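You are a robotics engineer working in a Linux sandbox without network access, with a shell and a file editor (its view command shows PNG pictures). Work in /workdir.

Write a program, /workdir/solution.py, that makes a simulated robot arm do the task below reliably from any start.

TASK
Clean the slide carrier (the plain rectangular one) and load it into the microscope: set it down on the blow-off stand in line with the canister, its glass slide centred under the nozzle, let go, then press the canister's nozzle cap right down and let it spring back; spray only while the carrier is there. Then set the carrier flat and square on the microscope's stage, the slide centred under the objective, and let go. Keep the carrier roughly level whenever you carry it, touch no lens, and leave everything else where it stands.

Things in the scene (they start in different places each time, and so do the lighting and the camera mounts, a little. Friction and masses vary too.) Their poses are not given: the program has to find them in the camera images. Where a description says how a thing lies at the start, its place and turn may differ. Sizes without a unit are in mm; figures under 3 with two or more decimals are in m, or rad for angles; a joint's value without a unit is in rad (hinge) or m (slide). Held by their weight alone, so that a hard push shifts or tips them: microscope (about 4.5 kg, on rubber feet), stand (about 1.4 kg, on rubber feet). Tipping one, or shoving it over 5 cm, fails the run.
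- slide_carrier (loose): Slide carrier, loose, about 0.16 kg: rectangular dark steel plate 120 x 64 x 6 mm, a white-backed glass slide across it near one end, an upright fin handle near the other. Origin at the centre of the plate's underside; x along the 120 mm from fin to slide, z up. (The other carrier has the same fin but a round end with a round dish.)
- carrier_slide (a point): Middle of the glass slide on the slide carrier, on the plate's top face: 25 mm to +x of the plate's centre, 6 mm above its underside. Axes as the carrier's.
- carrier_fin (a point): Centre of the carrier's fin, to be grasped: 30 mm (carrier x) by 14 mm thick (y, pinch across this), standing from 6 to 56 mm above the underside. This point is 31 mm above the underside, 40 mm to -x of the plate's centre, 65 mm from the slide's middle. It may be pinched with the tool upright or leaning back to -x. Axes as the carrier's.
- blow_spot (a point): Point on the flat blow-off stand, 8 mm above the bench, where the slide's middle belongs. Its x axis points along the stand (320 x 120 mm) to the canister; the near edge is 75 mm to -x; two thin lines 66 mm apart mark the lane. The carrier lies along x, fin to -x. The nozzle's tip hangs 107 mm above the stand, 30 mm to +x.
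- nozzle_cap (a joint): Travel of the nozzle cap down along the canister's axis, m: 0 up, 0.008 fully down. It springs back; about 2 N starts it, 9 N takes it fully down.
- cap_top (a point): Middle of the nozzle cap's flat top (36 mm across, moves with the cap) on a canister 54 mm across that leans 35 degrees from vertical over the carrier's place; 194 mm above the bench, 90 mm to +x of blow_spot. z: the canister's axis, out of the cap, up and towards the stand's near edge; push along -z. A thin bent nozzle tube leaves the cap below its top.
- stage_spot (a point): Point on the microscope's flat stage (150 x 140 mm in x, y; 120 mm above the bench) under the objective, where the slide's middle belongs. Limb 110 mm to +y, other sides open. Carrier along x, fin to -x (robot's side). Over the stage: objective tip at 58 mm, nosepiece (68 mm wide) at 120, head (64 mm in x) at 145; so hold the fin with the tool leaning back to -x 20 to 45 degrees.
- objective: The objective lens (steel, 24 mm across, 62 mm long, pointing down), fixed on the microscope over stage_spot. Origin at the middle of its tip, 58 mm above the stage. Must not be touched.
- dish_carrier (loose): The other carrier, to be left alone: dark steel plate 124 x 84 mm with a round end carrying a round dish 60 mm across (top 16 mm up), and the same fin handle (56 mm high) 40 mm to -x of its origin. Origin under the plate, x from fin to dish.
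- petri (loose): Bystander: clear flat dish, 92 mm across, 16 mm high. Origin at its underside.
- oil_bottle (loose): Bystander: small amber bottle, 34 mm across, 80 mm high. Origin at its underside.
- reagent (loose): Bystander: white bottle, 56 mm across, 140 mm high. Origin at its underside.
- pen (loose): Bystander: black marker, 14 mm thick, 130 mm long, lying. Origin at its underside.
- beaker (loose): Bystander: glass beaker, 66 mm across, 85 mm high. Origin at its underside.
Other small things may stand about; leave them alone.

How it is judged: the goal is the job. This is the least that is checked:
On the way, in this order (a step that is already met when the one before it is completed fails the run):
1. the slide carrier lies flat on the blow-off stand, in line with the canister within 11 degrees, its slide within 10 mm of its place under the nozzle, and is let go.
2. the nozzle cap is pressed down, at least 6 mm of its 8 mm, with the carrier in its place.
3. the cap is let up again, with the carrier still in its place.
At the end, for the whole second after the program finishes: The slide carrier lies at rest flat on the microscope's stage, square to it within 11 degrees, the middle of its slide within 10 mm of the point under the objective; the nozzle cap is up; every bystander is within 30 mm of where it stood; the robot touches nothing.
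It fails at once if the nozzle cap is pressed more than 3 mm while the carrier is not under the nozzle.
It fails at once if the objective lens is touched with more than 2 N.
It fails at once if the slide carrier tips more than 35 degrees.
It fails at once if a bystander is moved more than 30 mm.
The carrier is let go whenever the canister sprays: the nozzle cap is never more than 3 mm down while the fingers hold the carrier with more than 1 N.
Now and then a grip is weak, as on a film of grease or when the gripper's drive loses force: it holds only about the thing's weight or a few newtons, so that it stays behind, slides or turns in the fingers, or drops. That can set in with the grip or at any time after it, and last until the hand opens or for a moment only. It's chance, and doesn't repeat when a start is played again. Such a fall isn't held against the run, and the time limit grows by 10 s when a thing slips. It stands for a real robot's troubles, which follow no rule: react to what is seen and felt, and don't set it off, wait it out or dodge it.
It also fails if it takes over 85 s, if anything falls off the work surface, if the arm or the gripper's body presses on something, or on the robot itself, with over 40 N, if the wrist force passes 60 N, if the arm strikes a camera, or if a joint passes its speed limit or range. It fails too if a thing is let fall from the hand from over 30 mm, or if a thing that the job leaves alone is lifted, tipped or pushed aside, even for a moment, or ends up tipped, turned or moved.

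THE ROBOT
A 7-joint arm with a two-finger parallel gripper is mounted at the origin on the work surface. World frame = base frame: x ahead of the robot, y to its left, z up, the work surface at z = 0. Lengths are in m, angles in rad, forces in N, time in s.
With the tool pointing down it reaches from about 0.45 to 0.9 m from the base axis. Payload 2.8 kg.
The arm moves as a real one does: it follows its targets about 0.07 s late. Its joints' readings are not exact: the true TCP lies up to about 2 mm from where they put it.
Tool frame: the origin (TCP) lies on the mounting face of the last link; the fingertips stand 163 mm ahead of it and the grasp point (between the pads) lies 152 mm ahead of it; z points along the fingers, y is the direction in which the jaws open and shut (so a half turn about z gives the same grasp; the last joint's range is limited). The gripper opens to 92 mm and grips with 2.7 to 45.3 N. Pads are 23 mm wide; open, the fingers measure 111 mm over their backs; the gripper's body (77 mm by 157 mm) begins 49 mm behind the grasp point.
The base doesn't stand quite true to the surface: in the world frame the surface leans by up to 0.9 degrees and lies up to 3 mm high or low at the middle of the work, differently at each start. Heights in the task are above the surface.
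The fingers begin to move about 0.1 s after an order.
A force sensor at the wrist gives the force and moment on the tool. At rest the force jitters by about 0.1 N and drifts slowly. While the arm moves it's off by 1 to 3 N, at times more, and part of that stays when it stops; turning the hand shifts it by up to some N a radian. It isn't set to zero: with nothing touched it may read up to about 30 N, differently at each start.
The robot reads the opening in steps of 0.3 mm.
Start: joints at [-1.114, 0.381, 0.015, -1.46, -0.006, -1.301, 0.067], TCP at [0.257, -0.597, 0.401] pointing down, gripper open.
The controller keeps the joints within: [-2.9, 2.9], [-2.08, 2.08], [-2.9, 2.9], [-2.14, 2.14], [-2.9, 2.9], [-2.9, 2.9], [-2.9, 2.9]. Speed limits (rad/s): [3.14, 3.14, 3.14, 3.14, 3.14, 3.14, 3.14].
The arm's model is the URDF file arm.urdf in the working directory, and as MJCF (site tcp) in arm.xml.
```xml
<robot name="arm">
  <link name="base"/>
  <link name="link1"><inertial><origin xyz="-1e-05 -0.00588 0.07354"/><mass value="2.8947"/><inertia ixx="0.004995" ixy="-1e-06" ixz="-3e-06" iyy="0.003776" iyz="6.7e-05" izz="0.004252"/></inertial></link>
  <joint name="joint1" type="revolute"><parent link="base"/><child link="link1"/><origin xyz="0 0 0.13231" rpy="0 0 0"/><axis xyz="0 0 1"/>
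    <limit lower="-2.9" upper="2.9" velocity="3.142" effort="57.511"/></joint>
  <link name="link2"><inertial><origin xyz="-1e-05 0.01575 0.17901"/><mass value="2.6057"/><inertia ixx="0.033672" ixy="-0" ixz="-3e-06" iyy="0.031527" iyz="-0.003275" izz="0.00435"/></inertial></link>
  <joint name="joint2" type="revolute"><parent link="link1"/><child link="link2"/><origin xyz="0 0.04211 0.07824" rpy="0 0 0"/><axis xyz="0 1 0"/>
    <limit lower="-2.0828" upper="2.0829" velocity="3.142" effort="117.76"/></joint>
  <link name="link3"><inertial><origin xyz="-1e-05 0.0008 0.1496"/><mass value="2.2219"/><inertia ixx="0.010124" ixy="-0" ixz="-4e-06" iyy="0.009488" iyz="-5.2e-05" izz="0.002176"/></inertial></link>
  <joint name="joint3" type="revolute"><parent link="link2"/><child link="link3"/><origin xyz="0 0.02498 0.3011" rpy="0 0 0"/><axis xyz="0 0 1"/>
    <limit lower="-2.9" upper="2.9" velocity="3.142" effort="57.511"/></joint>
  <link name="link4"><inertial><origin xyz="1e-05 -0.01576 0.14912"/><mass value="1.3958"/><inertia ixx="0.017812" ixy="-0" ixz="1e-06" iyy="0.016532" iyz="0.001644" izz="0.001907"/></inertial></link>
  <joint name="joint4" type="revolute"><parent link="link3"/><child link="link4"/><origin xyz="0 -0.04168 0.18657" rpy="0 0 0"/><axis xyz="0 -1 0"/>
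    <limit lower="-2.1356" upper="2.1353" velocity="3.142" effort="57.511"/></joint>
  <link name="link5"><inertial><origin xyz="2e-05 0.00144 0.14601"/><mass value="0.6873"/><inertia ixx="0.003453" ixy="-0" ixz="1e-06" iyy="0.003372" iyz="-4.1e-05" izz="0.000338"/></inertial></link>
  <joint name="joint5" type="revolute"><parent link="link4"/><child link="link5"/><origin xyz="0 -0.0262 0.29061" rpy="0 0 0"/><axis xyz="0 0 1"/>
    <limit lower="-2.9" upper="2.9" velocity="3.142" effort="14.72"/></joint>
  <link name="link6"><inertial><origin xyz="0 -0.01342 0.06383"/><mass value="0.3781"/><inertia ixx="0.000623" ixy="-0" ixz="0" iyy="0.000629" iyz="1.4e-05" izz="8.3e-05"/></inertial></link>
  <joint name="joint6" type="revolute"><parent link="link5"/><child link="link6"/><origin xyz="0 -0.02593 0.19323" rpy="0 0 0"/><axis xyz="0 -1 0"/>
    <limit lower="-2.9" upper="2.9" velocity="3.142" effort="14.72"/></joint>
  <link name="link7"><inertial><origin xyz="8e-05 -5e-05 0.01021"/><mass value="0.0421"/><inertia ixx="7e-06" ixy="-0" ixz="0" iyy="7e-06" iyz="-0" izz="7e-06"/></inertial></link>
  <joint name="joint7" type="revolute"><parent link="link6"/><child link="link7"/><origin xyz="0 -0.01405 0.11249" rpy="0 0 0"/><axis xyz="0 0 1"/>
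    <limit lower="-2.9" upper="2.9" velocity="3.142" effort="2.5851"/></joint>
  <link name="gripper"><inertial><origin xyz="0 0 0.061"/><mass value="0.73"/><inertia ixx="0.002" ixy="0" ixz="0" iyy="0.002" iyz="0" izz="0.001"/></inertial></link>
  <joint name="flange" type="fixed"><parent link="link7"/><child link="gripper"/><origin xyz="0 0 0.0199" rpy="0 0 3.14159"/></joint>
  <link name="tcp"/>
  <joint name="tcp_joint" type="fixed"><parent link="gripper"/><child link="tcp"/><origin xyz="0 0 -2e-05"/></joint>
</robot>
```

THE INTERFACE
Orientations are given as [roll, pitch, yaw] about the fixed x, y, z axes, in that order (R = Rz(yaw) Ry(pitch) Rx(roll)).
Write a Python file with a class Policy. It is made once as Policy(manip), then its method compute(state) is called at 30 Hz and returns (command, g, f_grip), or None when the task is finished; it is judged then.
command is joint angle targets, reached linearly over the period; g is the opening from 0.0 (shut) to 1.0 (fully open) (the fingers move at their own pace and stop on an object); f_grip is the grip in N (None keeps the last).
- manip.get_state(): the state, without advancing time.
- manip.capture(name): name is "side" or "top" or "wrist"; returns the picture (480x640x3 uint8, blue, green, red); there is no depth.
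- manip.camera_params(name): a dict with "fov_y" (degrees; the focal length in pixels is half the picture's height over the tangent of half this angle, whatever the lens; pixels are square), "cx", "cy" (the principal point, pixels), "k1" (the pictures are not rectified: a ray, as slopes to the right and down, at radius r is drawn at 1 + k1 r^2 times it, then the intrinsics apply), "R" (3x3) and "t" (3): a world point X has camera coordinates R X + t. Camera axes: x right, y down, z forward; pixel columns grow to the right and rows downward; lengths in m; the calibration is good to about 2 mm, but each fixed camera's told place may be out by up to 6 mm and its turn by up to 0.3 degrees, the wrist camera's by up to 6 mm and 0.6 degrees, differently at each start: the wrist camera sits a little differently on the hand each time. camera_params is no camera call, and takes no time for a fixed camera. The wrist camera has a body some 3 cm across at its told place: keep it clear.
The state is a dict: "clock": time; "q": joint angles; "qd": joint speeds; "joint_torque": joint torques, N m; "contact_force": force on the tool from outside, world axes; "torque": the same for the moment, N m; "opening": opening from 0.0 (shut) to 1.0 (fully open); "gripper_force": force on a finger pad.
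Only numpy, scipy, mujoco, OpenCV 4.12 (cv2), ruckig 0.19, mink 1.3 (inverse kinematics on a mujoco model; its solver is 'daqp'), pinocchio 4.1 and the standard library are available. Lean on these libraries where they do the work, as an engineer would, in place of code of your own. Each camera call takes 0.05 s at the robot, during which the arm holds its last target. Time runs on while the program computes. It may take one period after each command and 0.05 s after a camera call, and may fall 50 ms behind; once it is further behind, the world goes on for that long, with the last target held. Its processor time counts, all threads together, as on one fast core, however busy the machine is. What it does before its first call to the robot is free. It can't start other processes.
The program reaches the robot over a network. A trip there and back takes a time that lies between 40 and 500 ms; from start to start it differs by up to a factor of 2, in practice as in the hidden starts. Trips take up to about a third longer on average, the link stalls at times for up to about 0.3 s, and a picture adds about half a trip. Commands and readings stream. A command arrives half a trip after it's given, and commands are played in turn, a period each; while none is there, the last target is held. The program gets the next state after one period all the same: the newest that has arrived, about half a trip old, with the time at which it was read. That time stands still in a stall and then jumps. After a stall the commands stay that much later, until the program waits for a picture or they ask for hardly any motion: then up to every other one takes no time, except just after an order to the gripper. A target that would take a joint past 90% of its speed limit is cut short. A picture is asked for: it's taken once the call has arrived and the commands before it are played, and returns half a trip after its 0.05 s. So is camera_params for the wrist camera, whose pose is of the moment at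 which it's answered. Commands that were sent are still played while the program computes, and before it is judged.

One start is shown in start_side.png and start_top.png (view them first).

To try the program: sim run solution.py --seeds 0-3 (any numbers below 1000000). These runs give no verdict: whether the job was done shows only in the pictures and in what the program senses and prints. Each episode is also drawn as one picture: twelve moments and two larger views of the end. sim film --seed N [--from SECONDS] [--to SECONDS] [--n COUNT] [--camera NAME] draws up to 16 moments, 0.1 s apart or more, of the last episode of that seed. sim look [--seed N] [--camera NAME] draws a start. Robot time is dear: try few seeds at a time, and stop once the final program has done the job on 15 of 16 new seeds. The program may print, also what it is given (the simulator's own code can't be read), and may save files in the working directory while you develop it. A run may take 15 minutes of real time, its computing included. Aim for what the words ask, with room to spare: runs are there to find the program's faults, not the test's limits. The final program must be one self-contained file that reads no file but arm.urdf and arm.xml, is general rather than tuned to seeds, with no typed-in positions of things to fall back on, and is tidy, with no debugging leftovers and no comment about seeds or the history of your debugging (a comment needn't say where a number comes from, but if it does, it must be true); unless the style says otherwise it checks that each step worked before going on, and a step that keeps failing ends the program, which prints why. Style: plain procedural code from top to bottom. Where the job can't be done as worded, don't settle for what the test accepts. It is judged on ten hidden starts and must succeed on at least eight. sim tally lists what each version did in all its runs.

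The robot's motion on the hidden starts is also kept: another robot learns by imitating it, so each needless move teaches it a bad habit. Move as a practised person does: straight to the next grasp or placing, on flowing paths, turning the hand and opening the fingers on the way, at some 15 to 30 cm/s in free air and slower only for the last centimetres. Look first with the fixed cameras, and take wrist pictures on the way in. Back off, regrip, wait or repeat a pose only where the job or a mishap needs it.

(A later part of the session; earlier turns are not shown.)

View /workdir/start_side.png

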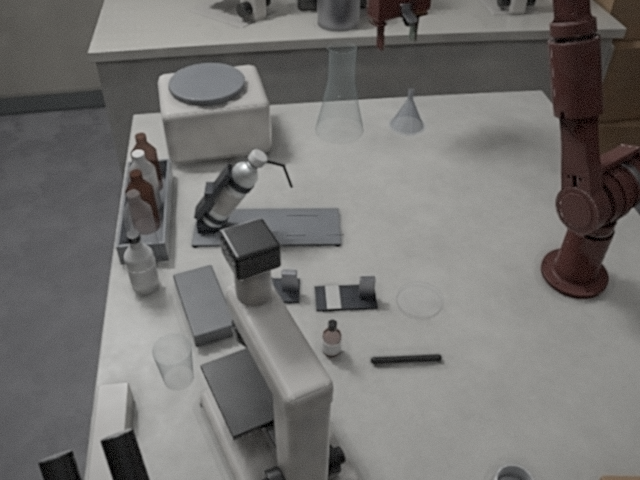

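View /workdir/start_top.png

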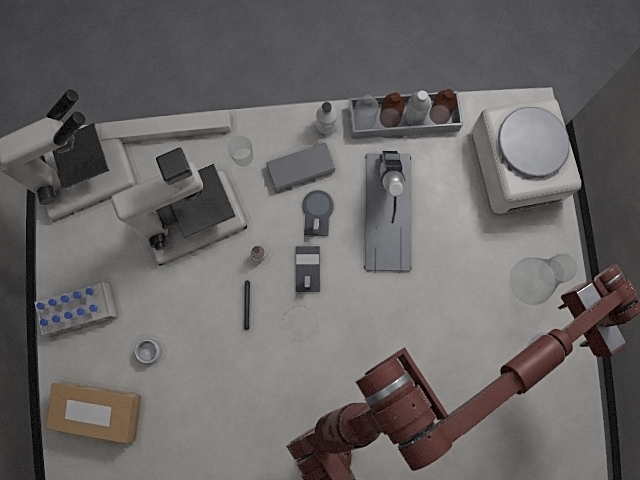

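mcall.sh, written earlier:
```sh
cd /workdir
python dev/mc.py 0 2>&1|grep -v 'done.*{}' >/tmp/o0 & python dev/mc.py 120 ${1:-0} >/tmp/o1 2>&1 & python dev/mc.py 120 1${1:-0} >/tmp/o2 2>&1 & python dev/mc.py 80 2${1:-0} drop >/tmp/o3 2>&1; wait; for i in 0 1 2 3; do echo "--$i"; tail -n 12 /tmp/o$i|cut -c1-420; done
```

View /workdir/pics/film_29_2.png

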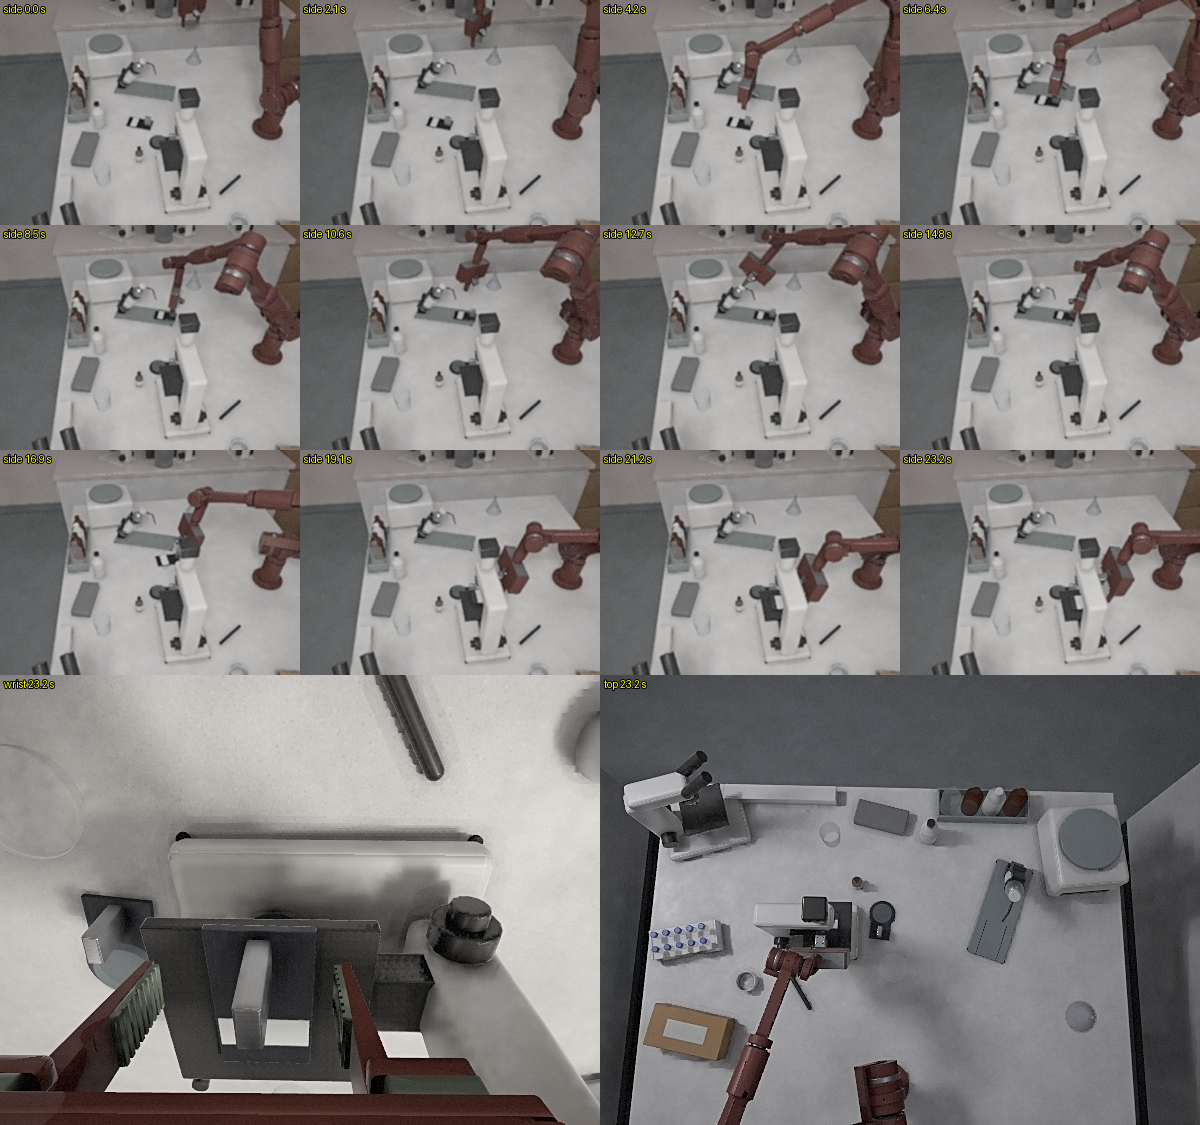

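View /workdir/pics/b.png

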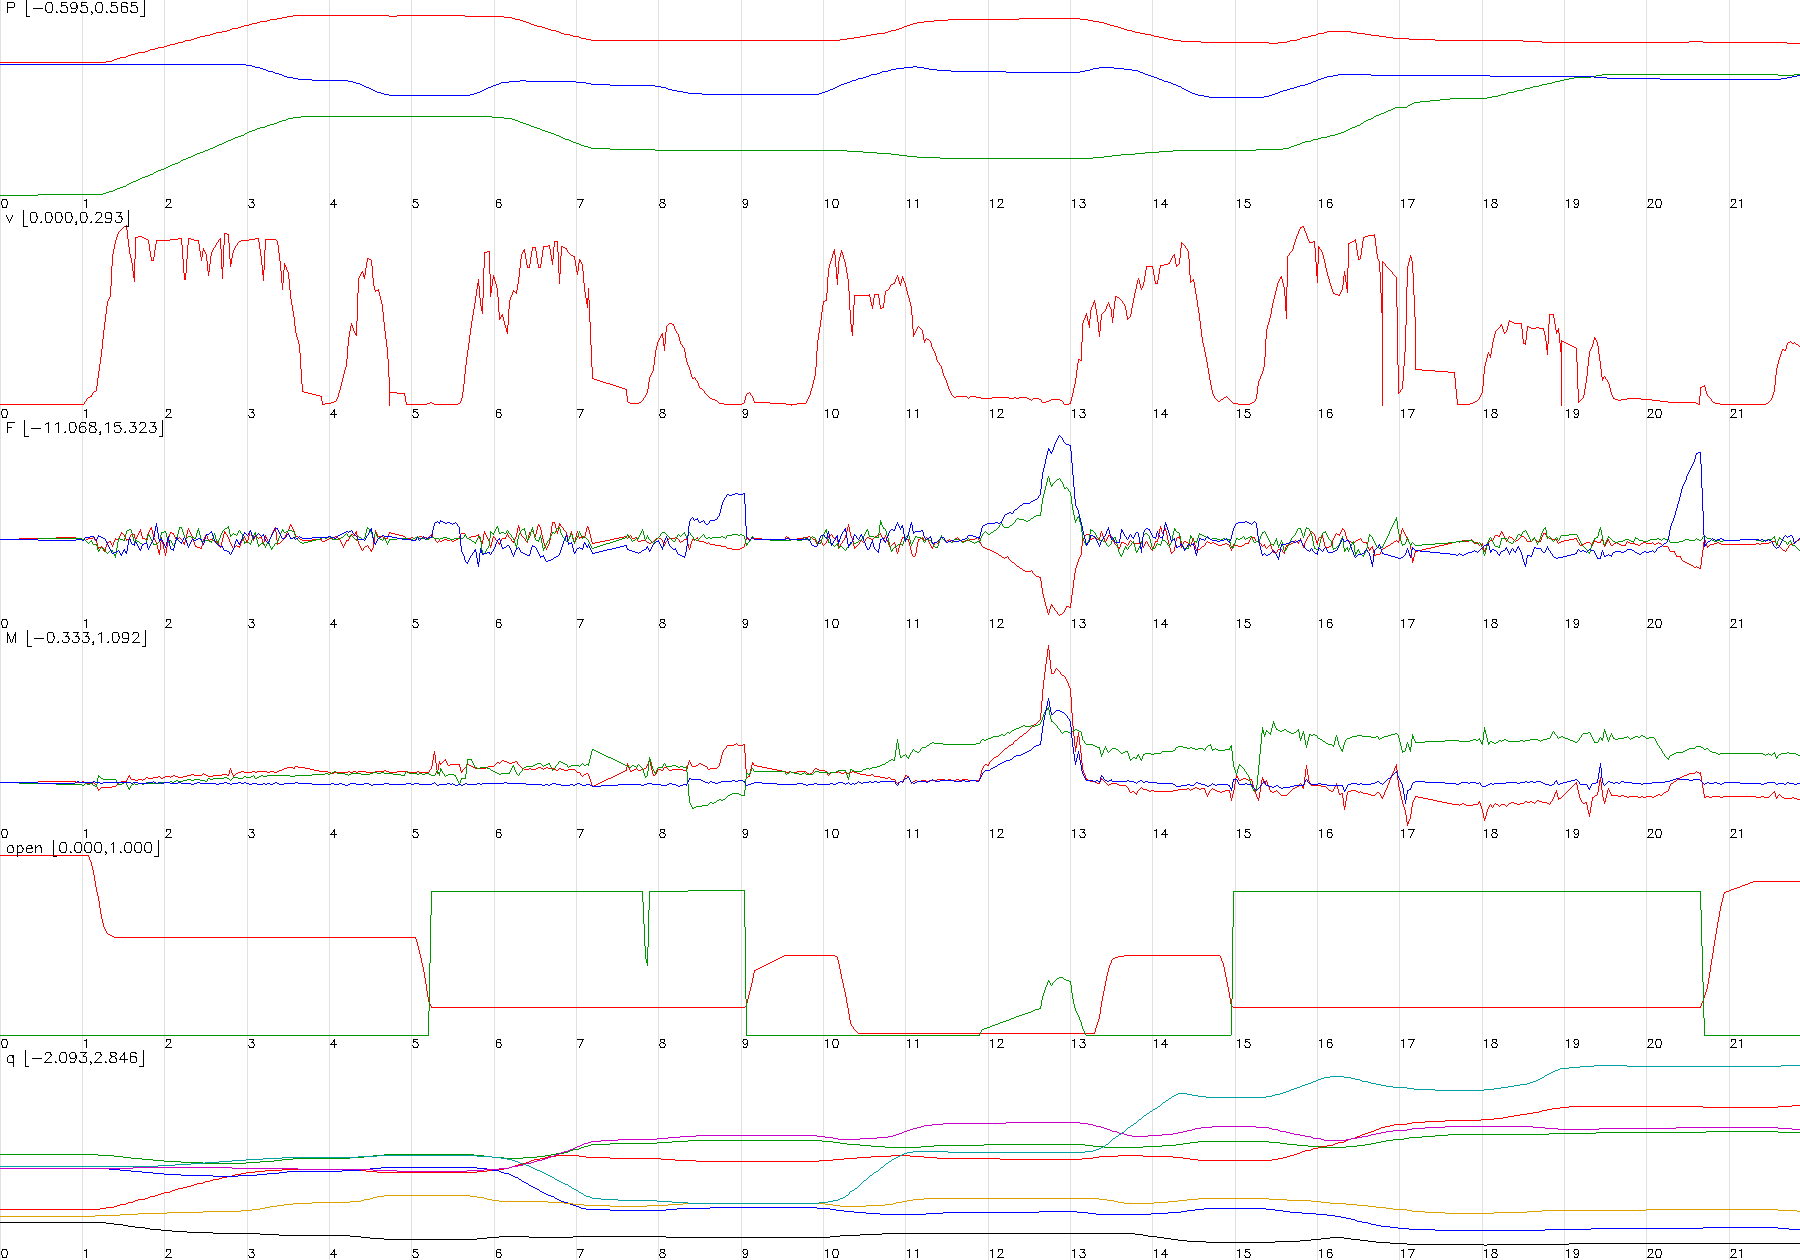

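```bash
cd /workdir && python dev/tr.py 2 7.6 9.15 19.2 20.8 | cut -c1-150
```

```text
cpu [(np.float64(0.0), 0.52), (np.float64(3.7), 0.05), (np.float64(5.2), 0.03), (np.float64(7.2), 0.1), (np.float64(9.2), 0.18), (np.float64(15.0), 0.
7.608 [ 398.5 -303.   111.6] [ 398.2 -304.2  111.5] [ 0.5  0.2 -0.9] [ 0.099  0.138 -0.011] 14.0 24.0
7.625 [ 398.7 -302.8  111.6] [ 398.2 -304.2  111. ] [ 0.2  0.7 -1.5] [ 0.151  0.132 -0.012] 14.0 24.0
7.658 [ 398.8 -302.9  111.6] [ 398.3 -304.3  110.1] [ 0.6  0.2 -1.6] [ 0.086  0.121 -0.012] 14.0 24.0
7.683 [ 398.7 -303.   111.6] [ 398.3 -304.4  108.6] [ 0.1 -0.3 -1.7] [ 0.101  0.139 -0.012] 14.0 24.0
7.725 [ 398.7 -303.1  111.6] [ 398.4 -304.6  106.5] [ 0.3  0.1 -1.9] [ 0.11   0.119 -0.013] 14.0 24.0
7.758 [ 398.6 -303.1  111.6] [ 398.4 -304.8  103.8] [-0.2  0.1 -2. ] [ 0.101  0.148 -0.011] 14.0 24.0
7.808 [ 398.7 -303.   111.4] [ 398.5 -305.   100.6] [-0.1  1.4 -1.5] [ 0.105  0.115 -0.018] 14.0 24.0
7.842 [ 399.  -303.3  111.2] [ 398.6 -305.3   96.9] [-0.2 -0.2 -1.5] [ 0.117  0.04  -0.009] 14.0 13.1
7.867 [ 399.1 -303.7  110.9] [ 398.7 -305.6   92.8] [-0.5  0.6 -1. ] [ 0.136  0.058 -0.007] 14.0 11.5
7.892 [ 398.9 -304.1  110.2] [ 398.9 -306.    88.5] [-0.6 -0.1 -1.8] [ 0.187  0.2   -0.001] 14.0 24.0
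7.933 [ 399.8 -305.3  108.6] [ 399.  -306.3   84.1] [-0.3 -0.6 -0.7] [ 0.056  0.095 -0.009] 14.0 24.0
7.958 [ 400.3 -305.7  106.9] [ 399.1 -306.7   79.9] [ 0.  -0.1 -0.4] [ 0.066  0.073 -0.016] 14.0 24.0
8.000 [ 400.4 -305.9  103. ] [ 399.2 -307.    75.9] [ 0.2  0.3 -0.2] [ 0.106  0.119 -0.009] 14.0 24.0
8.042 [ 400.3 -306.    98.1] [ 399.3 -307.3   72.2] [-0.1  1.1 -1.5] [ 0.1    0.126 -0.017] 14.0 24.0
8.067 [ 400.2 -306.1   95.2] [ 399.4 -307.5   68.9] [-0.8  1.1 -0.3] [ 0.125  0.157 -0.022] 14.0 24.0
8.092 [ 400.2 -306.2   92.2] [ 399.5 -307.8   65.9] [-0.3  0.8  0.5] [ 0.122  0.127 -0.017] 14.0 24.0
8.133 [ 400.1 -306.6   86.7] [ 399.6 -308.    63.2] [ 0.2  0.3 -1. ] [ 0.101  0.128 -0.003] 14.0 24.0
8.175 [ 399.9 -306.9   81.2] [ 399.6 -308.2   60.9] [ 0.1 -0.2 -1.5] [ 0.11   0.135 -0.01 ] 14.0 24.0
8.200 [ 399.9 -307.    78. ] [ 399.7 -308.3   58.9] [ 0.3 -0.2 -1.4] [ 0.108  0.136 -0.011] 14.0 24.0
8.242 [ 399.7 -307.4   73.1] [ 399.7 -308.5   57.2] [ 0.   0.7 -2.2] [ 0.104  0.121 -0.028] 14.0 24.0
8.267 [ 399.7 -307.6   70.4] [ 399.8 -308.6   55.8] [-0.4  0.5 -2.4] [ 0.107  0.13  -0.022] 14.0 24.0
8.308 [ 399.6 -307.9   66.4] [ 399.8 -308.6   55. ] [ 0.   1.  -2.6] [ 0.101  0.125 -0.01 ] 14.0 24.0
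8.333 [ 399.6 -308.1   64.3] [ 399.8 -308.7   54.3] [ 0.2  0.3 -1.7] [ 0.095  0.13  -0.021] 14.0 24.0
8.375 [ 399.7 -308.5   61.6] [ 399.8 -308.7   53.6] [-1.5  1.1  2.6] [ 0.18  -0.151  0.032] 14.0 24.0
8.408 [ 399.9 -309.2   60. ] [ 399.9 -308.8   53.1] [0.  0.4 3.3] [ 0.13  -0.2    0.031] 14.0 24.0
8.433 [ 400.  -309.5   58.9] [ 399.9 -308.8   52.9] [-0.1  0.   2.7] [ 0.126 -0.199  0.023] 14.0 24.0
8.475 [ 399.9 -309.8   57.1] [ 399.9 -308.8   52.6] [ 0.3 -0.1  3. ] [ 0.135 -0.183  0.026] 14.0 24.0
8.500 [ 399.8 -309.9   56.3] [ 399.9 -308.8   52.4] [-0.3  0.1  2.5] [ 0.152 -0.186  0.027] 14.0 24.0
8.542 [ 399.7 -310.    55.3] [ 399.9 -308.9   52.3] [-0.3  0.7  2.8] [ 0.142 -0.18   0.014] 14.0 24.0
8.575 [ 399.7 -310.    54.6] [ 399.9 -308.9   52.1] [-0.6  0.2  2.2] [ 0.129 -0.175  0.007] 14.0 24.0
8.600 [ 399.7 -310.    54.1] [ 399.9 -308.9   52. ] [-0.5  0.3  2.4] [ 0.11  -0.169 -0.003] 14.0 24.0
8.633 [ 399.6 -310.    53.7] [ 399.9 -308.9   51.9] [-0.8  0.1  2.8] [ 0.115 -0.158  0.008] 14.0 24.0
8.658 [ 399.6 -309.9   53.4] [ 399.9 -308.9   51.9] [-0.7  0.3  2.8] [ 0.111 -0.163  0.003] 14.0 24.0
8.708 [ 399.5 -309.9   53. ] [ 399.9 -308.9   51.8] [-0.8  0.2  2.9] [ 0.116 -0.147 -0.003] 14.0 24.0
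8.733 [ 399.5 -309.9   52.9] [ 399.9 -308.9   51.8] [-0.8  0.2  3.6] [ 0.142 -0.128 -0.   ] 14.0 24.0
8.775 [ 399.5 -310.    52.8] [ 399.9 -308.9   51.8] [-1.   0.4  5.4] [ 0.24  -0.137  0.009] 14.0 24.0
8.808 [ 399.5 -310.    52.8] [ 399.9 -308.9   51.8] [-1.   0.2  6.2] [ 0.274 -0.12   0.012] 14.0 24.0
8.842 [ 399.5 -310.    52.8] [ 399.9 -308.9   51.8] [-1.3  0.6  6.7] [ 0.294 -0.104  0.011] 14.0 24.0
8.875 [ 399.5 -310.    52.8] [ 399.9 -308.9   51.8] [-1.3  0.6  6.4] [ 0.294 -0.094  0.008] 14.0 24.0
8.908 [ 399.5 -310.    52.8] [ 399.9 -308.9   51.8] [-1.5  0.8  6.6] [ 0.297 -0.081  0.019] 14.0 24.0
8.942 [ 399.5 -310.    52.8] [ 399.9 -308.9   51.8] [-1.5  0.7  6.7] [ 0.309 -0.081  0.011] 14.0 24.0
8.967 [ 399.5 -310.    52.8] [ 399.9 -308.9   51.8] [-1.4  0.6  6.5] [ 0.298 -0.088  0.016] 14.0 24.0
9.000 [ 399.5 -310.    52.8] [ 399.9 -308.9   51.8] [-1.3  0.7  6.6] [ 0.295 -0.1    0.017] 14.0 24.0
9.042 [ 399.5 -310.    52.8] [ 399.9 -308.9   51.8] [-1.1  0.4  6.7] [ 0.301 -0.1    0.014] 14.0 24.0
9.067 [ 399.6 -310.2   52.6] [ 399.9 -308.9   51.8] [ 0.4 -0.8  0.5] [ 0.046  0.076 -0.022] 15.0 0.0
9.108 [ 399.5 -309.5   51.8] [ 399.9 -308.9   51.8] [ 0.1 -0.4 -0.2] [ 0.051  0.068 -0.012] 21.0 0.0
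9.142 [ 399.5 -309.    51.5] [ 399.9 -308.9   51.8] [0.2 0.5 0.2] [ 0.165  0.115 -0.006] 28.0 0.0
19.233 [386.1 161.9 166.2] [388.4 179.  156.5] [-0.7 -1.  -1.7] [-0.163  0.388 -0.016] 14.0 23.9
19.275 [386.7 162.6 166.1] [388.4 179.  156.2] [-0.4 -1.5 -1.8] [-0.159  0.394 -0.016] 14.0 23.9
19.308 [386.9 164.8 165.9] [388.5 179.  156. ] [-0.5 -2.  -1.5] [-0.262  0.399 -0.053] 14.0 23.9
19.342 [387.1 168.3 165.3] [388.5 179.1 155.7] [-0.9 -0.6 -1.6] [-0.118  0.362 -0.007] 14.0 23.9
19.367 [387.2 171.  164.7] [388.5 179.1 155.4] [-0.2  0.2 -1.7] [-0.11   0.324 -0.003] 14.0 23.9
19.408 [387.  175.3 163.2] [388.6 179.1 155.2] [-0.5  0.3 -2.7] [-0.092  0.321  0.001] 14.0 23.9
19.442 [387.  177.9 161.5] [388.6 179.2 154.9] [-0.4  1.8 -2.8] [0.046 0.361 0.157] 14.0 23.9
19.467 [387.3 178.7 160.3] [388.7 179.2 154.6] [ 0.1  0.3 -1.6] [-0.092  0.338  0.003] 14.0 23.9
19.492 [387.4 179.2 159.2] [388.7 179.2 154.4] [-1.  -0.8 -2.6] [-0.162  0.42  -0.017] 14.0 23.9
19.533 [387.9 180.5 157.8] [388.7 179.3 154.1] [ 0.   0.4 -2.2] [-0.043  0.331  0.014] 14.0 23.9
19.567 [388.  180.8 157.1] [388.8 179.3 153.9] [-0.8 -0.  -2.5] [-0.096  0.395  0.005] 14.0 23.9
19.600 [388.3 180.9 156.8] [388.8 179.3 153.6] [-0.8 -0.2 -1.8] [-0.1    0.351 -0.002] 14.0 23.9
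19.633 [388.5 180.9 156.6] [388.8 179.4 153.3] [-0.5 -0.4 -1.7] [-0.098  0.345  0.001] 14.0 23.9
19.675 [388.7 180.9 156.4] [388.9 179.4 153.1] [-0.7 -0.3 -1.8] [-0.108  0.351 -0.001] 14.0 23.9
19.692 [388.8 180.9 156.3] [388.9 179.4 152.8] [-0.8 -0.4 -1.9] [-0.096  0.352  0.01 ] 14.0 23.9
19.742 [388.9 180.7 155.9] [389.  179.4 152.5] [-0.9 -0.1 -1.7] [-0.107  0.361  0.001] 14.0 23.9
19.767 [388.9 180.6 155.6] [389.  179.4 152.3] [-0.3 -0.  -1.5] [-0.115  0.365  0.001] 14.0 23.9
19.800 [388.9 180.4 155.3] [389.  179.5 152. ] [-0.6 -0.2 -1.4] [-0.11   0.347  0.002] 14.0 23.9
19.842 [388.9 180.2 154.9] [389.1 179.5 151.8] [-0.6 -0.5 -1.6] [-0.105  0.358 -0.007] 14.0 23.9
19.867 [388.9 180.1 154.7] [389.1 179.5 151.5] [-0.8  0.3 -1.9] [-0.107  0.364 -0.006] 14.0 23.9
19.908 [388.9 180.  154.3] [389.1 179.5 151.2] [-0.8 -0.2 -2.2] [-0.114  0.359 -0.002] 14.0 23.9
19.933 [389.  179.9 154. ] [389.2 179.5 151. ] [-0.5 -0.2 -2.1] [-0.11   0.373 -0.012] 14.0 23.9
19.975 [389.  179.8 153.6] [389.2 179.5 150.7] [-0.5 -0.3 -1.7] [-0.115  0.364 -0.005] 14.0 23.9
20.000 [389.  179.7 153.4] [389.3 179.5 150.4] [-0.5 -0.3 -1.9] [-0.111  0.354 -0.004] 14.0 23.9
20.042 [389.  179.7 153. ] [389.3 179.5 150.2] [-0.5  0.  -1.8] [-0.111  0.362 -0.002] 14.0 23.9
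20.067 [389.  179.6 152.8] [389.3 179.6 149.9] [-0.4  0.  -1.6] [-0.117  0.363  0.006] 14.0 23.9
20.100 [389.1 179.6 152.5] [389.4 179.6 149.6] [-0.7 -0.1 -2. ] [-0.109  0.353  0.001] 14.0 23.9
20.142 [389.2 179.5 152.3] [389.4 179.6 149.4] [-0.4  0.1 -1.2] [-0.089  0.299  0.003] 14.0 23.9
20.175 [389.3 179.5 152.1] [389.4 179.6 149.1] [-0.7 -0.1 -1.1] [-0.097  0.261  0.   ] 14.0 23.9
20.208 [389.4 179.5 151.9] [389.5 179.6 148.9] [-1.   0.1 -0.7] [-0.081  0.232  0.004] 14.0 23.9
20.242 [389.5 179.5 151.7] [389.5 179.6 148.6] [-1.  -0.1 -0.4] [-0.07   0.204  0.008] 14.0 23.9
20.267 [389.5 179.5 151.6] [389.6 179.6 148.3] [-1.2  0.2  0. ] [-0.062  0.184  0.013] 14.0 23.9
20.292 [389.6 179.5 151.5] [389.6 179.6 148.3] [-1.7 -0.4  1.7] [-0.016  0.213  0.021] 14.0 23.9
20.333 [389.8 179.5 151.4] [389.6 179.6 148.3] [-1.8 -0.5  3.4] [0.01  0.231 0.027] 14.0 23.9
20.358 [389.8 179.5 151.4] [389.6 179.6 148.3] [-2.4 -0.4  4.4] [0.022 0.237 0.032] 14.0 23.9
20.408 [390.1 179.5 151.3] [389.6 179.6 148.3] [-2.6 -0.3  6.4] [0.046 0.243 0.025] 14.0 23.9
20.433 [390.2 179.5 151.3] [389.6 179.6 148.3] [-3.  -0.3  7.6] [0.05  0.243 0.025] 14.0 23.9
20.467 [390.3 179.5 151.3] [389.6 179.6 148.3] [-3.3  0.   8.5] [0.061 0.254 0.028] 14.0 23.9
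20.500 [390.5 179.5 151.3] [389.6 179.6 148.3] [-3.5 -0.   9.5] [0.063 0.261 0.028] 14.0 23.9
20.533 [390.6 179.5 151.3] [389.6 179.6 148.3] [-3.6 -0.1 10.3] [0.071 0.271 0.021] 14.0 23.9
20.575 [390.8 179.5 151.3] [389.6 179.6 148.3] [-4.1 -0.1 11.5] [0.077 0.273 0.024] 14.0 23.9
20.608 [391.  179.5 151.2] [389.6 179.6 148.3] [-4.   0.1 12.6] [0.087 0.286 0.028] 14.0 23.9
20.642 [391.  179.5 151.2] [389.6 179.6 148.3] [-4.3 -0.2 12.8] [0.078 0.286 0.025] 14.0 23.9
20.658 [391.  179.5 151.2] [389.6 179.6 148.3] [-4.2 -0.2 12.7] [0.079 0.286 0.022] 14.0 23.9
20.708 [390.4 179.7 149.5] [389.6 179.6 148.3] [ 0.1  0.5 -1.1] [-0.115  0.267 -0.01 ] 19.7 0.0
20.733 [390.2 179.6 149. ] [389.6 179.6 148.3] [-1.2  0.1 -0.4] [-0.108  0.271  0.004] 24.4 0.0
20.775 [390.  179.4 148.5] [389.6 179.6 148.3] [-0.8  0.2 -0.2] [-0.119  0.249 -0.003] 34.0 0.0
```

```bash
cd /workdir && cat > /tmp/e.py <<'EOF'
from ed import Ed
with Ed() as e:
    e.cut('def clear_grasp(lean, spin):','def pinch():','''def clear_grasp(lean, spin):
    """The hand's pose at the fin, set off a little if the gripper's body would graze the microscope."""
    def room(pose):
        return min(room_from(STAGE, pose), room_from(HEAD, pose), 0.006)

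    on_bench = surface_under(where("carrier"))[0] == "bench"
    ideal = at_fin(where("carrier"), lean, spin, FAR_SWING if on_bench else max(NEAR_SWING, robot.pose[SWING]))
    offsets = (0, 0), (-0.004, 0), (0, -0.004), (0.005, 0), (0, -0.008), (0.009, -0.004), (0, -0.012)
    pose = least_swing(max((shifted(ideal, *offset) for offset in offsets), key=room), 3.3)
    if pose is None or room(pose) < 0.002:
        raise Failure("the hand cannot get at the carrier where it lies")
    return pose


''')
    e.rep('''    """Move along the waypoints, feel for the surface at the last, and let go."""''','''    """Move along the waypoints, feel for the surface at the last, and let go. A carrier that droops
    in the fingers touches early with its far end, so a light touch only counts near the end."""''')
    e.rep('''        if robot.pose[Z] > rest[Z] + 0.002:
            free.append(force_along(up))
        return force_along(up) > min(np.median(free[-5:]) + 2.7, free[0] + 15.0)
''','''        force, height = force_along(up), grasp_point()[Z] - rest[Z]
        if height > 0.004:
            free.append(force)
        return (height < 0.007 and force > np.median(free[-5:]) + 2.7) or (height < 0.025 and force > free[0] + 15.0)
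''')
    e.rep('''offset = apply(forward(robot.state["q"]), [0, 0, GRASP_AHEAD]) - touching[:3]''','''offset = grasp_point() - touching[:3]''')
    e.rep('''def force_along(direction):''','''def grasp_point():
    """Where the joint readings put the grasp point."""
    return apply(forward(robot.state["q"]), [0, 0, GRASP_AHEAD])


def force_along(direction):''')
    e.rep("yield from pick_up(np.radians(5), 0.0)","yield from pick_up(np.radians(5), loading[SPIN])")
    e.rep('''        lost = lost or (scene.hold''','''        if np.linalg.norm(robot.state["contact_force"] - robot.no_load) > MOST_FORCE:
            raise Failure("the hand ran into something")
        lost = lost or (scene.hold''')
    e.rep("OPEN, GRIP = 0.44, 24.0\n","OPEN, GRIP, MOST_FORCE = 0.44, 24.0, 45.0\n")
    e.rep('''    T = forward(robot.q)
    robot.pose = np.r_[apply(T, [0, 0, GRASP_AHEAD]), heading(T), 0.0, 0.0, robot.q[1] - robot.q[2]]''','''    robot.pose = np.r_[grasp_point(), heading(forward(robot.q)), 0.0, 0.0, robot.q[1] - robot.q[2]]
    robot.no_load = np.array(robot.state["contact_force"])''')
EOF
PYTHONPATH=dev python /tmp/e.py && grep -n "def clear_grasp" -A16 solution.py | head -20; bash dev/mcall.sh
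```

```text
687:def clear_grasp(lean, spin):
688-    """The hand's pose at the fin, set off a little if the gripper's body would graze the microscope."""
689-    def room(pose):
690-        return min(room_from(STAGE, pose), room_from(HEAD, pose), 0.006)
691-
692-    on_bench = surface_under(where("carrier"))[0] == "bench"
693-    ideal = at_fin(where("carrier"), lean, spin, FAR_SWING if on_bench else max(NEAR_SWING, robot.pose[SWING]))
694-    offsets = (0, 0), (-0.004, 0), (0, -0.004), (0.005, 0), (0, -0.008), (0.009, -0.004), (0, -0.012)
695-    pose = least_swing(max((shifted(ideal, *offset) for offset in offsets), key=room), 3.3)
696-    if pose is None or room(pose) < 0.002:
697-        raise Failure("the hand cannot get at the carrier where it lies")
698-    return pose
699-
700-
701-def pinch():
702-    robot.opening = 0.0
703-    firm = yield from wait(lambda: robot.state["gripper_force"] > GRIP / 2 and robot.state["opening"] < 0.25, 1.2)
--0
2 [ 0.6  -0.11 -0.37  0.46 -0.33 -0.31  0.46  0.18  0.  ] done T=18.1 grasps=2 spin=314 v=1.8 a=19 {'h_brk-m_nose': (6, 16.0)}
7 [ 0.52  0.08 -0.1   0.48 -0.16  0.    0.54  0.24  0.05] done T=20.2 grasps=3 spin=33 v=1.9 a=21 {'h_body-m_stage': (7, 4.1)}
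(array([ 33, 314, 317, 320]), array([19,  1,  1,  3])) mean [19.8764  2.7083  0.2083  1.6475 15.1992  1.    ] max [22.1333  3.      1.      1.9095 24.7636  1.    ]
{'c_plate-s_tube1': 17, 'h_cam-s_tube1': 15, 'h_cam-s_tube2': 15, 'h_cam-m_head': 15, 'h_cam-m_cube': 16, 'h_fing-m_stage': 16, 'h_body-s_cap': 24, 'h_body-s_can': 28, 'h_fing-s_tube1': 17, 'h_brk-m_head': 14, 'h_brk-m_nose': 6, 'h_brk-m_obj': 22, 'h_body-m_stage': 7, 'c_plate-m_base': 22, 'h_body-m_nose': 13, 'h_body-m_head': 18, 'h_fing-m_obj': 23}
--1
57 [ 0.54  0.07 -0.03  0.4  -0.23 -0.28  0.55  0.31  0.12] done T=21.0 grasps=3 spin=33 v=1.9 a=24 {'h_cam-s_tube1': (9, 14.5), 'h_cam-s_tube2': (9, 14.5)}
66 [ 0.63 -0.01 -0.44  0.4  -0.24 -0.24  0.57  0.22  0.05] done T=20.8 grasps=3 spin=33 v=1.9 a=23 {'h_cam-s_tube1': (7, 14.5), 'h_cam-s_tube2': (7, 14.5)}
71 [ 0.61 -0.05 -0.06  0.44 -0.16 -0.1   0.63  0.23  0.17] done T=20.2 grasps=3 spin=33 v=1.9 a=24 {'h_cam-s_tube1': (9, 14.1), 'h_cam-s_tube2': (9, 14.1)}
72 [ 0.51 -0.09  0.43  0.47 -0.37 -0.23  0.43  0.26  0.27] done T=18.1 grasps=2 spin=314 v=1.8 a=18 {'h_brk-m_nose': (6, 16.1)}
(array([ 33, 314, 317, 320]), array([97,  1,  7, 15])) mean [19.7972  2.65    0.1917  1.6008 14.9569  1.    ] max [22.3333  3.      1.      1.9243 25.1364  1.    ]
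{'c_plate-s_tube1': 16, 'h_cam-s_tube1': 7, 'h_cam-s_tube2': 7, 'h_fing-s_tube1': 17, 'h_brk-m_head': 14, 'h_brk-m_nose': 6, 'h_fing-m_stage': 16, 'h_brk-m_obj': 22, 'h_cam-m_head': 15, 'h_cam-m_cube': 16, 'h_body-m_nose': 13, 'h_body-m_head': 18, 'h_fing-m_obj': 23, 'h_body-s_can': 17, 'h_body-s_cap': 17, 'h_body-m_stage': 13, 'h_brk-s_tube1': 23, 'h_body-s_tube1': 24, 'h_body-s_tube2': 24, 'h_brk-m_stage': 28}
--2
10 [ 0.55  0.05 -0.1   0.46 -0.28 -0.28  0.55  0.23  0.3 ] done T=20.3 grasps=3 spin=33 v=1.7 a=19 {'h_body-m_stage': (6, 4.1)}
15 [ 0.57 -0.14  0.34  0.52 -0.29  0.    0.45  0.22  0.44] done T=17.4 grasps=2 spin=314 v=1.8 a=18 {'h_brk-m_nose': (6, 15.3)}
31 [ 0.54  0.01 -0.7   0.5  -0.36 -0.24  0.43  0.31 -0.05] stopped: the arm cannot reach the stage with the hand leaning back T=8.1 grasps=1 spin=5 v=1.3 a=4 {}
62 [ 0.56  0.15 -0.36  0.49 -0.17 -0.12  0.62  0.33  0.16] done T=21.0 grasps=3 spin=33 v=1.9 a=23 {'h_body-m_stage': (6, 4.9)}
63 [ 0.66  0.16  0.12  0.5  -0.25 -0.28  0.48  0.24  0.04] done T=21.8 grasps=3 spin=320 v=1.8 a=19 {'a_fore-m_cube': (9, 5.3), 'h_brk-m_stage': (6, 4.5)}
80 [ 0.49  0.13 -0.51  0.43 -0.3  -0.04  0.53  0.31  0.33] done T=21.2 grasps=3 spin=33 v=1.4 a=11 {'h_body-m_stage': (6, 4.9)}
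96 [ 0.63  0.07  0.19  0.48 -0.16 -0.16  0.44  0.21  0.42] done T=21.3 grasps=3 spin=314 v=1.8 a=20 {'h_brk-m_nose': (6, 19.2)}
(array([  5,  33, 314, 317, 320]), array([ 1, 86,  2,  5, 26])) mean [19.75    2.625   0.275   1.6146 15.1137  0.9917] max [22.6333  3.      1.      1.9393 25.1063  1.    ]
{'c_plate-s_tube1': 17, 'h_cam-s_tube1': 13, 'h_cam-s_tube2': 13, 'h_fing-s_tube1': 17, 'h_brk-m_head': 14, 'h_fing-m_stage': 16, 'h_brk-m_nose': 6, 'h_brk-m_obj': 22, 'h_cam-m_head': 15, 'h_cam-m_cube': 16, 'c_plate-m_base': 17, 'h_body-m_stage': 6, 'h_fing-m_base': 25, 'h_body-m_head': 16, 'h_body-m_nose': 13, 'h_fing-m_obj': 23, 'h_body-s_cap': 17, 'h_body-s_can': 17, 'c_fin-m_base': 29, 'a_fore-m_cube': 9, 'h_brk
--3
7 [ 0.52 -0.1  -0.45  0.5  -0.25 -0.06  0.44  0.23  0.22] done T=17.5 grasps=2 spin=314 v=1.8 a=19 {'h_brk-m_nose': (6, 15.5)}
8 [ 0.68 -0.05 -0.37  0.52 -0.24 -0.07  0.44  0.24  0.07] done T=18.5 grasps=3 spin=314 v=1.8 a=19 {'h_brk-m_nose': (6, 16.4)}
18 [ 0.68 -0.15 -0.29  0.43 -0.33 -0.18  0.54  0.18  0.28] stopped: the hand ran into something T=7.2 grasps=2 spin=5 v=1.2 a=5 {}
21 [ 0.7  -0.17 -0.33  0.47 -0.31 -0.29  0.57  0.28  0.15] stopped: the hand ran into something T=19.0 grasps=4 spin=33 v=1.6 a=17 {}
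25 [ 0.61  0.11  0.42  0.46 -0.25 -0.27  0.45  0.25 -0.04] stopped: the hand cannot get at the carrier where it lies T=20.8 grasps=3 spin=317 v=1.8 a=20 {'c_plate-m_base': (-6, 19.3)}
38 [ 0.67  0.02 -0.15  0.46 -0.34 -0.04  0.49  0.28  0.46] stopped: the hand ran into something T=7.7 grasps=2 spin=5 v=1.1 a=4 {}
67 [ 0.53 -0.04  0.4   0.52 -0.22 -0.35  0.44  0.22 -0.01] done T=17.6 grasps=2 spin=314 v=1.8 a=20 {'h_brk-m_nose': (6, 15.5), 'h_brk-m_head': (3, 15.2)}
71 [ 0.7  -0.07  0.64  0.52 -0.23  0.02  0.53  0.26  0.32] stopped: the hand cannot get at the carrier where it lies T=18.5 grasps=3 spin=33 v=1.3 a=8 {'c_plate-m_base': (-6, 17.4), 'c_fin-m_base': (-19, 17.4)}
77 [ 0.63 -0.06  0.24  0.43 -0.37 -0.13  0.44  0.28  0.31] stopped: the hand cannot get at the carrier where it lies T=17.8 grasps=2 spin=320 v=1.8 a=16 {'c_plate-m_base': (-6, 16.5), 'c_fin-m_base': (-2, 16.5)}
79 [ 0.5  -0.03 -0.35  0.45 -0.36  0.05  0.52  0.3   0.23] stopped: the hand ran into something T=6.9 grasps=2 spin=5 v=1.3 a=4 {}
(array([  5,  33, 314, 317, 320]), array([ 3, 59,  3,  3, 12])) mean [20.0033  3.2125  0.225   1.5905 13.1234  0.9   ] max [31.3     5.      1.      1.916  24.5528  1.    ]
{'c_plate-s_tube1': 16, 'h_cam-s_tube1': 5, 'h_cam-s_tube2': 5, 'h_cam-m_head': 15, 'h_cam-m_cube': 16, 'h_fing-m_stage': 16, 'h_fing-s_tube1': 17, 'h_brk-s_tube1': 23, 'h_body-s_tube1': -9, 'h_body-s_tube2': -9, 'h_body-s_cap': 16, 'h_brk-s_tube2': 23, 'h_brk-m_head': 3, 'h_brk-m_nose': 6, 'h_brk-m_obj': 22, 'h_body-m_nose': 13, 'h_body-m_head': 18, 'h_fing-m_obj': 23, 'a_fore-m_cube': 26, 'h_body-m_stage': 12, 'c_p
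```

```bash
cd /workdir && grep -n "tube" /tmp/o3 | cut -c1-260 | head; cat > /tmp/m.py <<'EOF'
import sys;sys.path.insert(0,'/workdir/dev')
from mc import *
rng=np.random.default_rng(20);L=[layout(rng) for _ in range(80)];D=[rng.uniform(5,26) for _ in range(80)]
for i in map(int,sys.argv[1:]):
    k={};r=episode(*L[i],keep=k,drop=D[i]);print(i,D[i],r[:3]);j=int(D[i]*30);print(np.round(k['P'][j-3::4][:30]*1000))
EOF
python /tmp/m.py 18 38
```

```text
1:1 [ 0.63  0.06  0.29  0.44 -0.17 -0.33  0.46  0.24  0.08] done T=31.3 grasps=5 spin=320 v=1.9 a=21 {'h_body-s_tube1': (-9, 22.1), 'h_body-s_tube2': (-9, 22.1)}
3:6 [ 0.61  0.1   0.51  0.43 -0.2  -0.22  0.5   0.33  0.41] done T=24.1 grasps=4 spin=33 v=1.9 a=24 {'h_cam-s_tube1': (5, 9.1), 'h_cam-s_tube2': (5, 9.1)}
15:{'c_plate-s_tube1': 16, 'h_cam-s_tube1': 5, 'h_cam-s_tube2': 5, 'h_cam-m_head': 15, 'h_cam-m_cube': 16, 'h_fing-m_stage': 16, 'h_fing-s_tube1': 17, 'h_brk-s_tube1': 23, 'h_body-s_tube1': -9, 'h_body-s_tube2': -9, 'h_body-s_cap': 16, 'h_brk-s_tube2': 23, 'h_
18 6.943271506562342 ('stopped: the hand ran into something', 7.233333333333333, 2)
[[ 367. -323.   74.]
 [ 367. -323.   63.]
 [ 367. -323.   57.]]
38 7.529853077640977 ('stopped: the hand ran into something', 7.666666666666667, 2)
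[[ 397. -341.   86.]
 [ 397. -341.   71.]]
```

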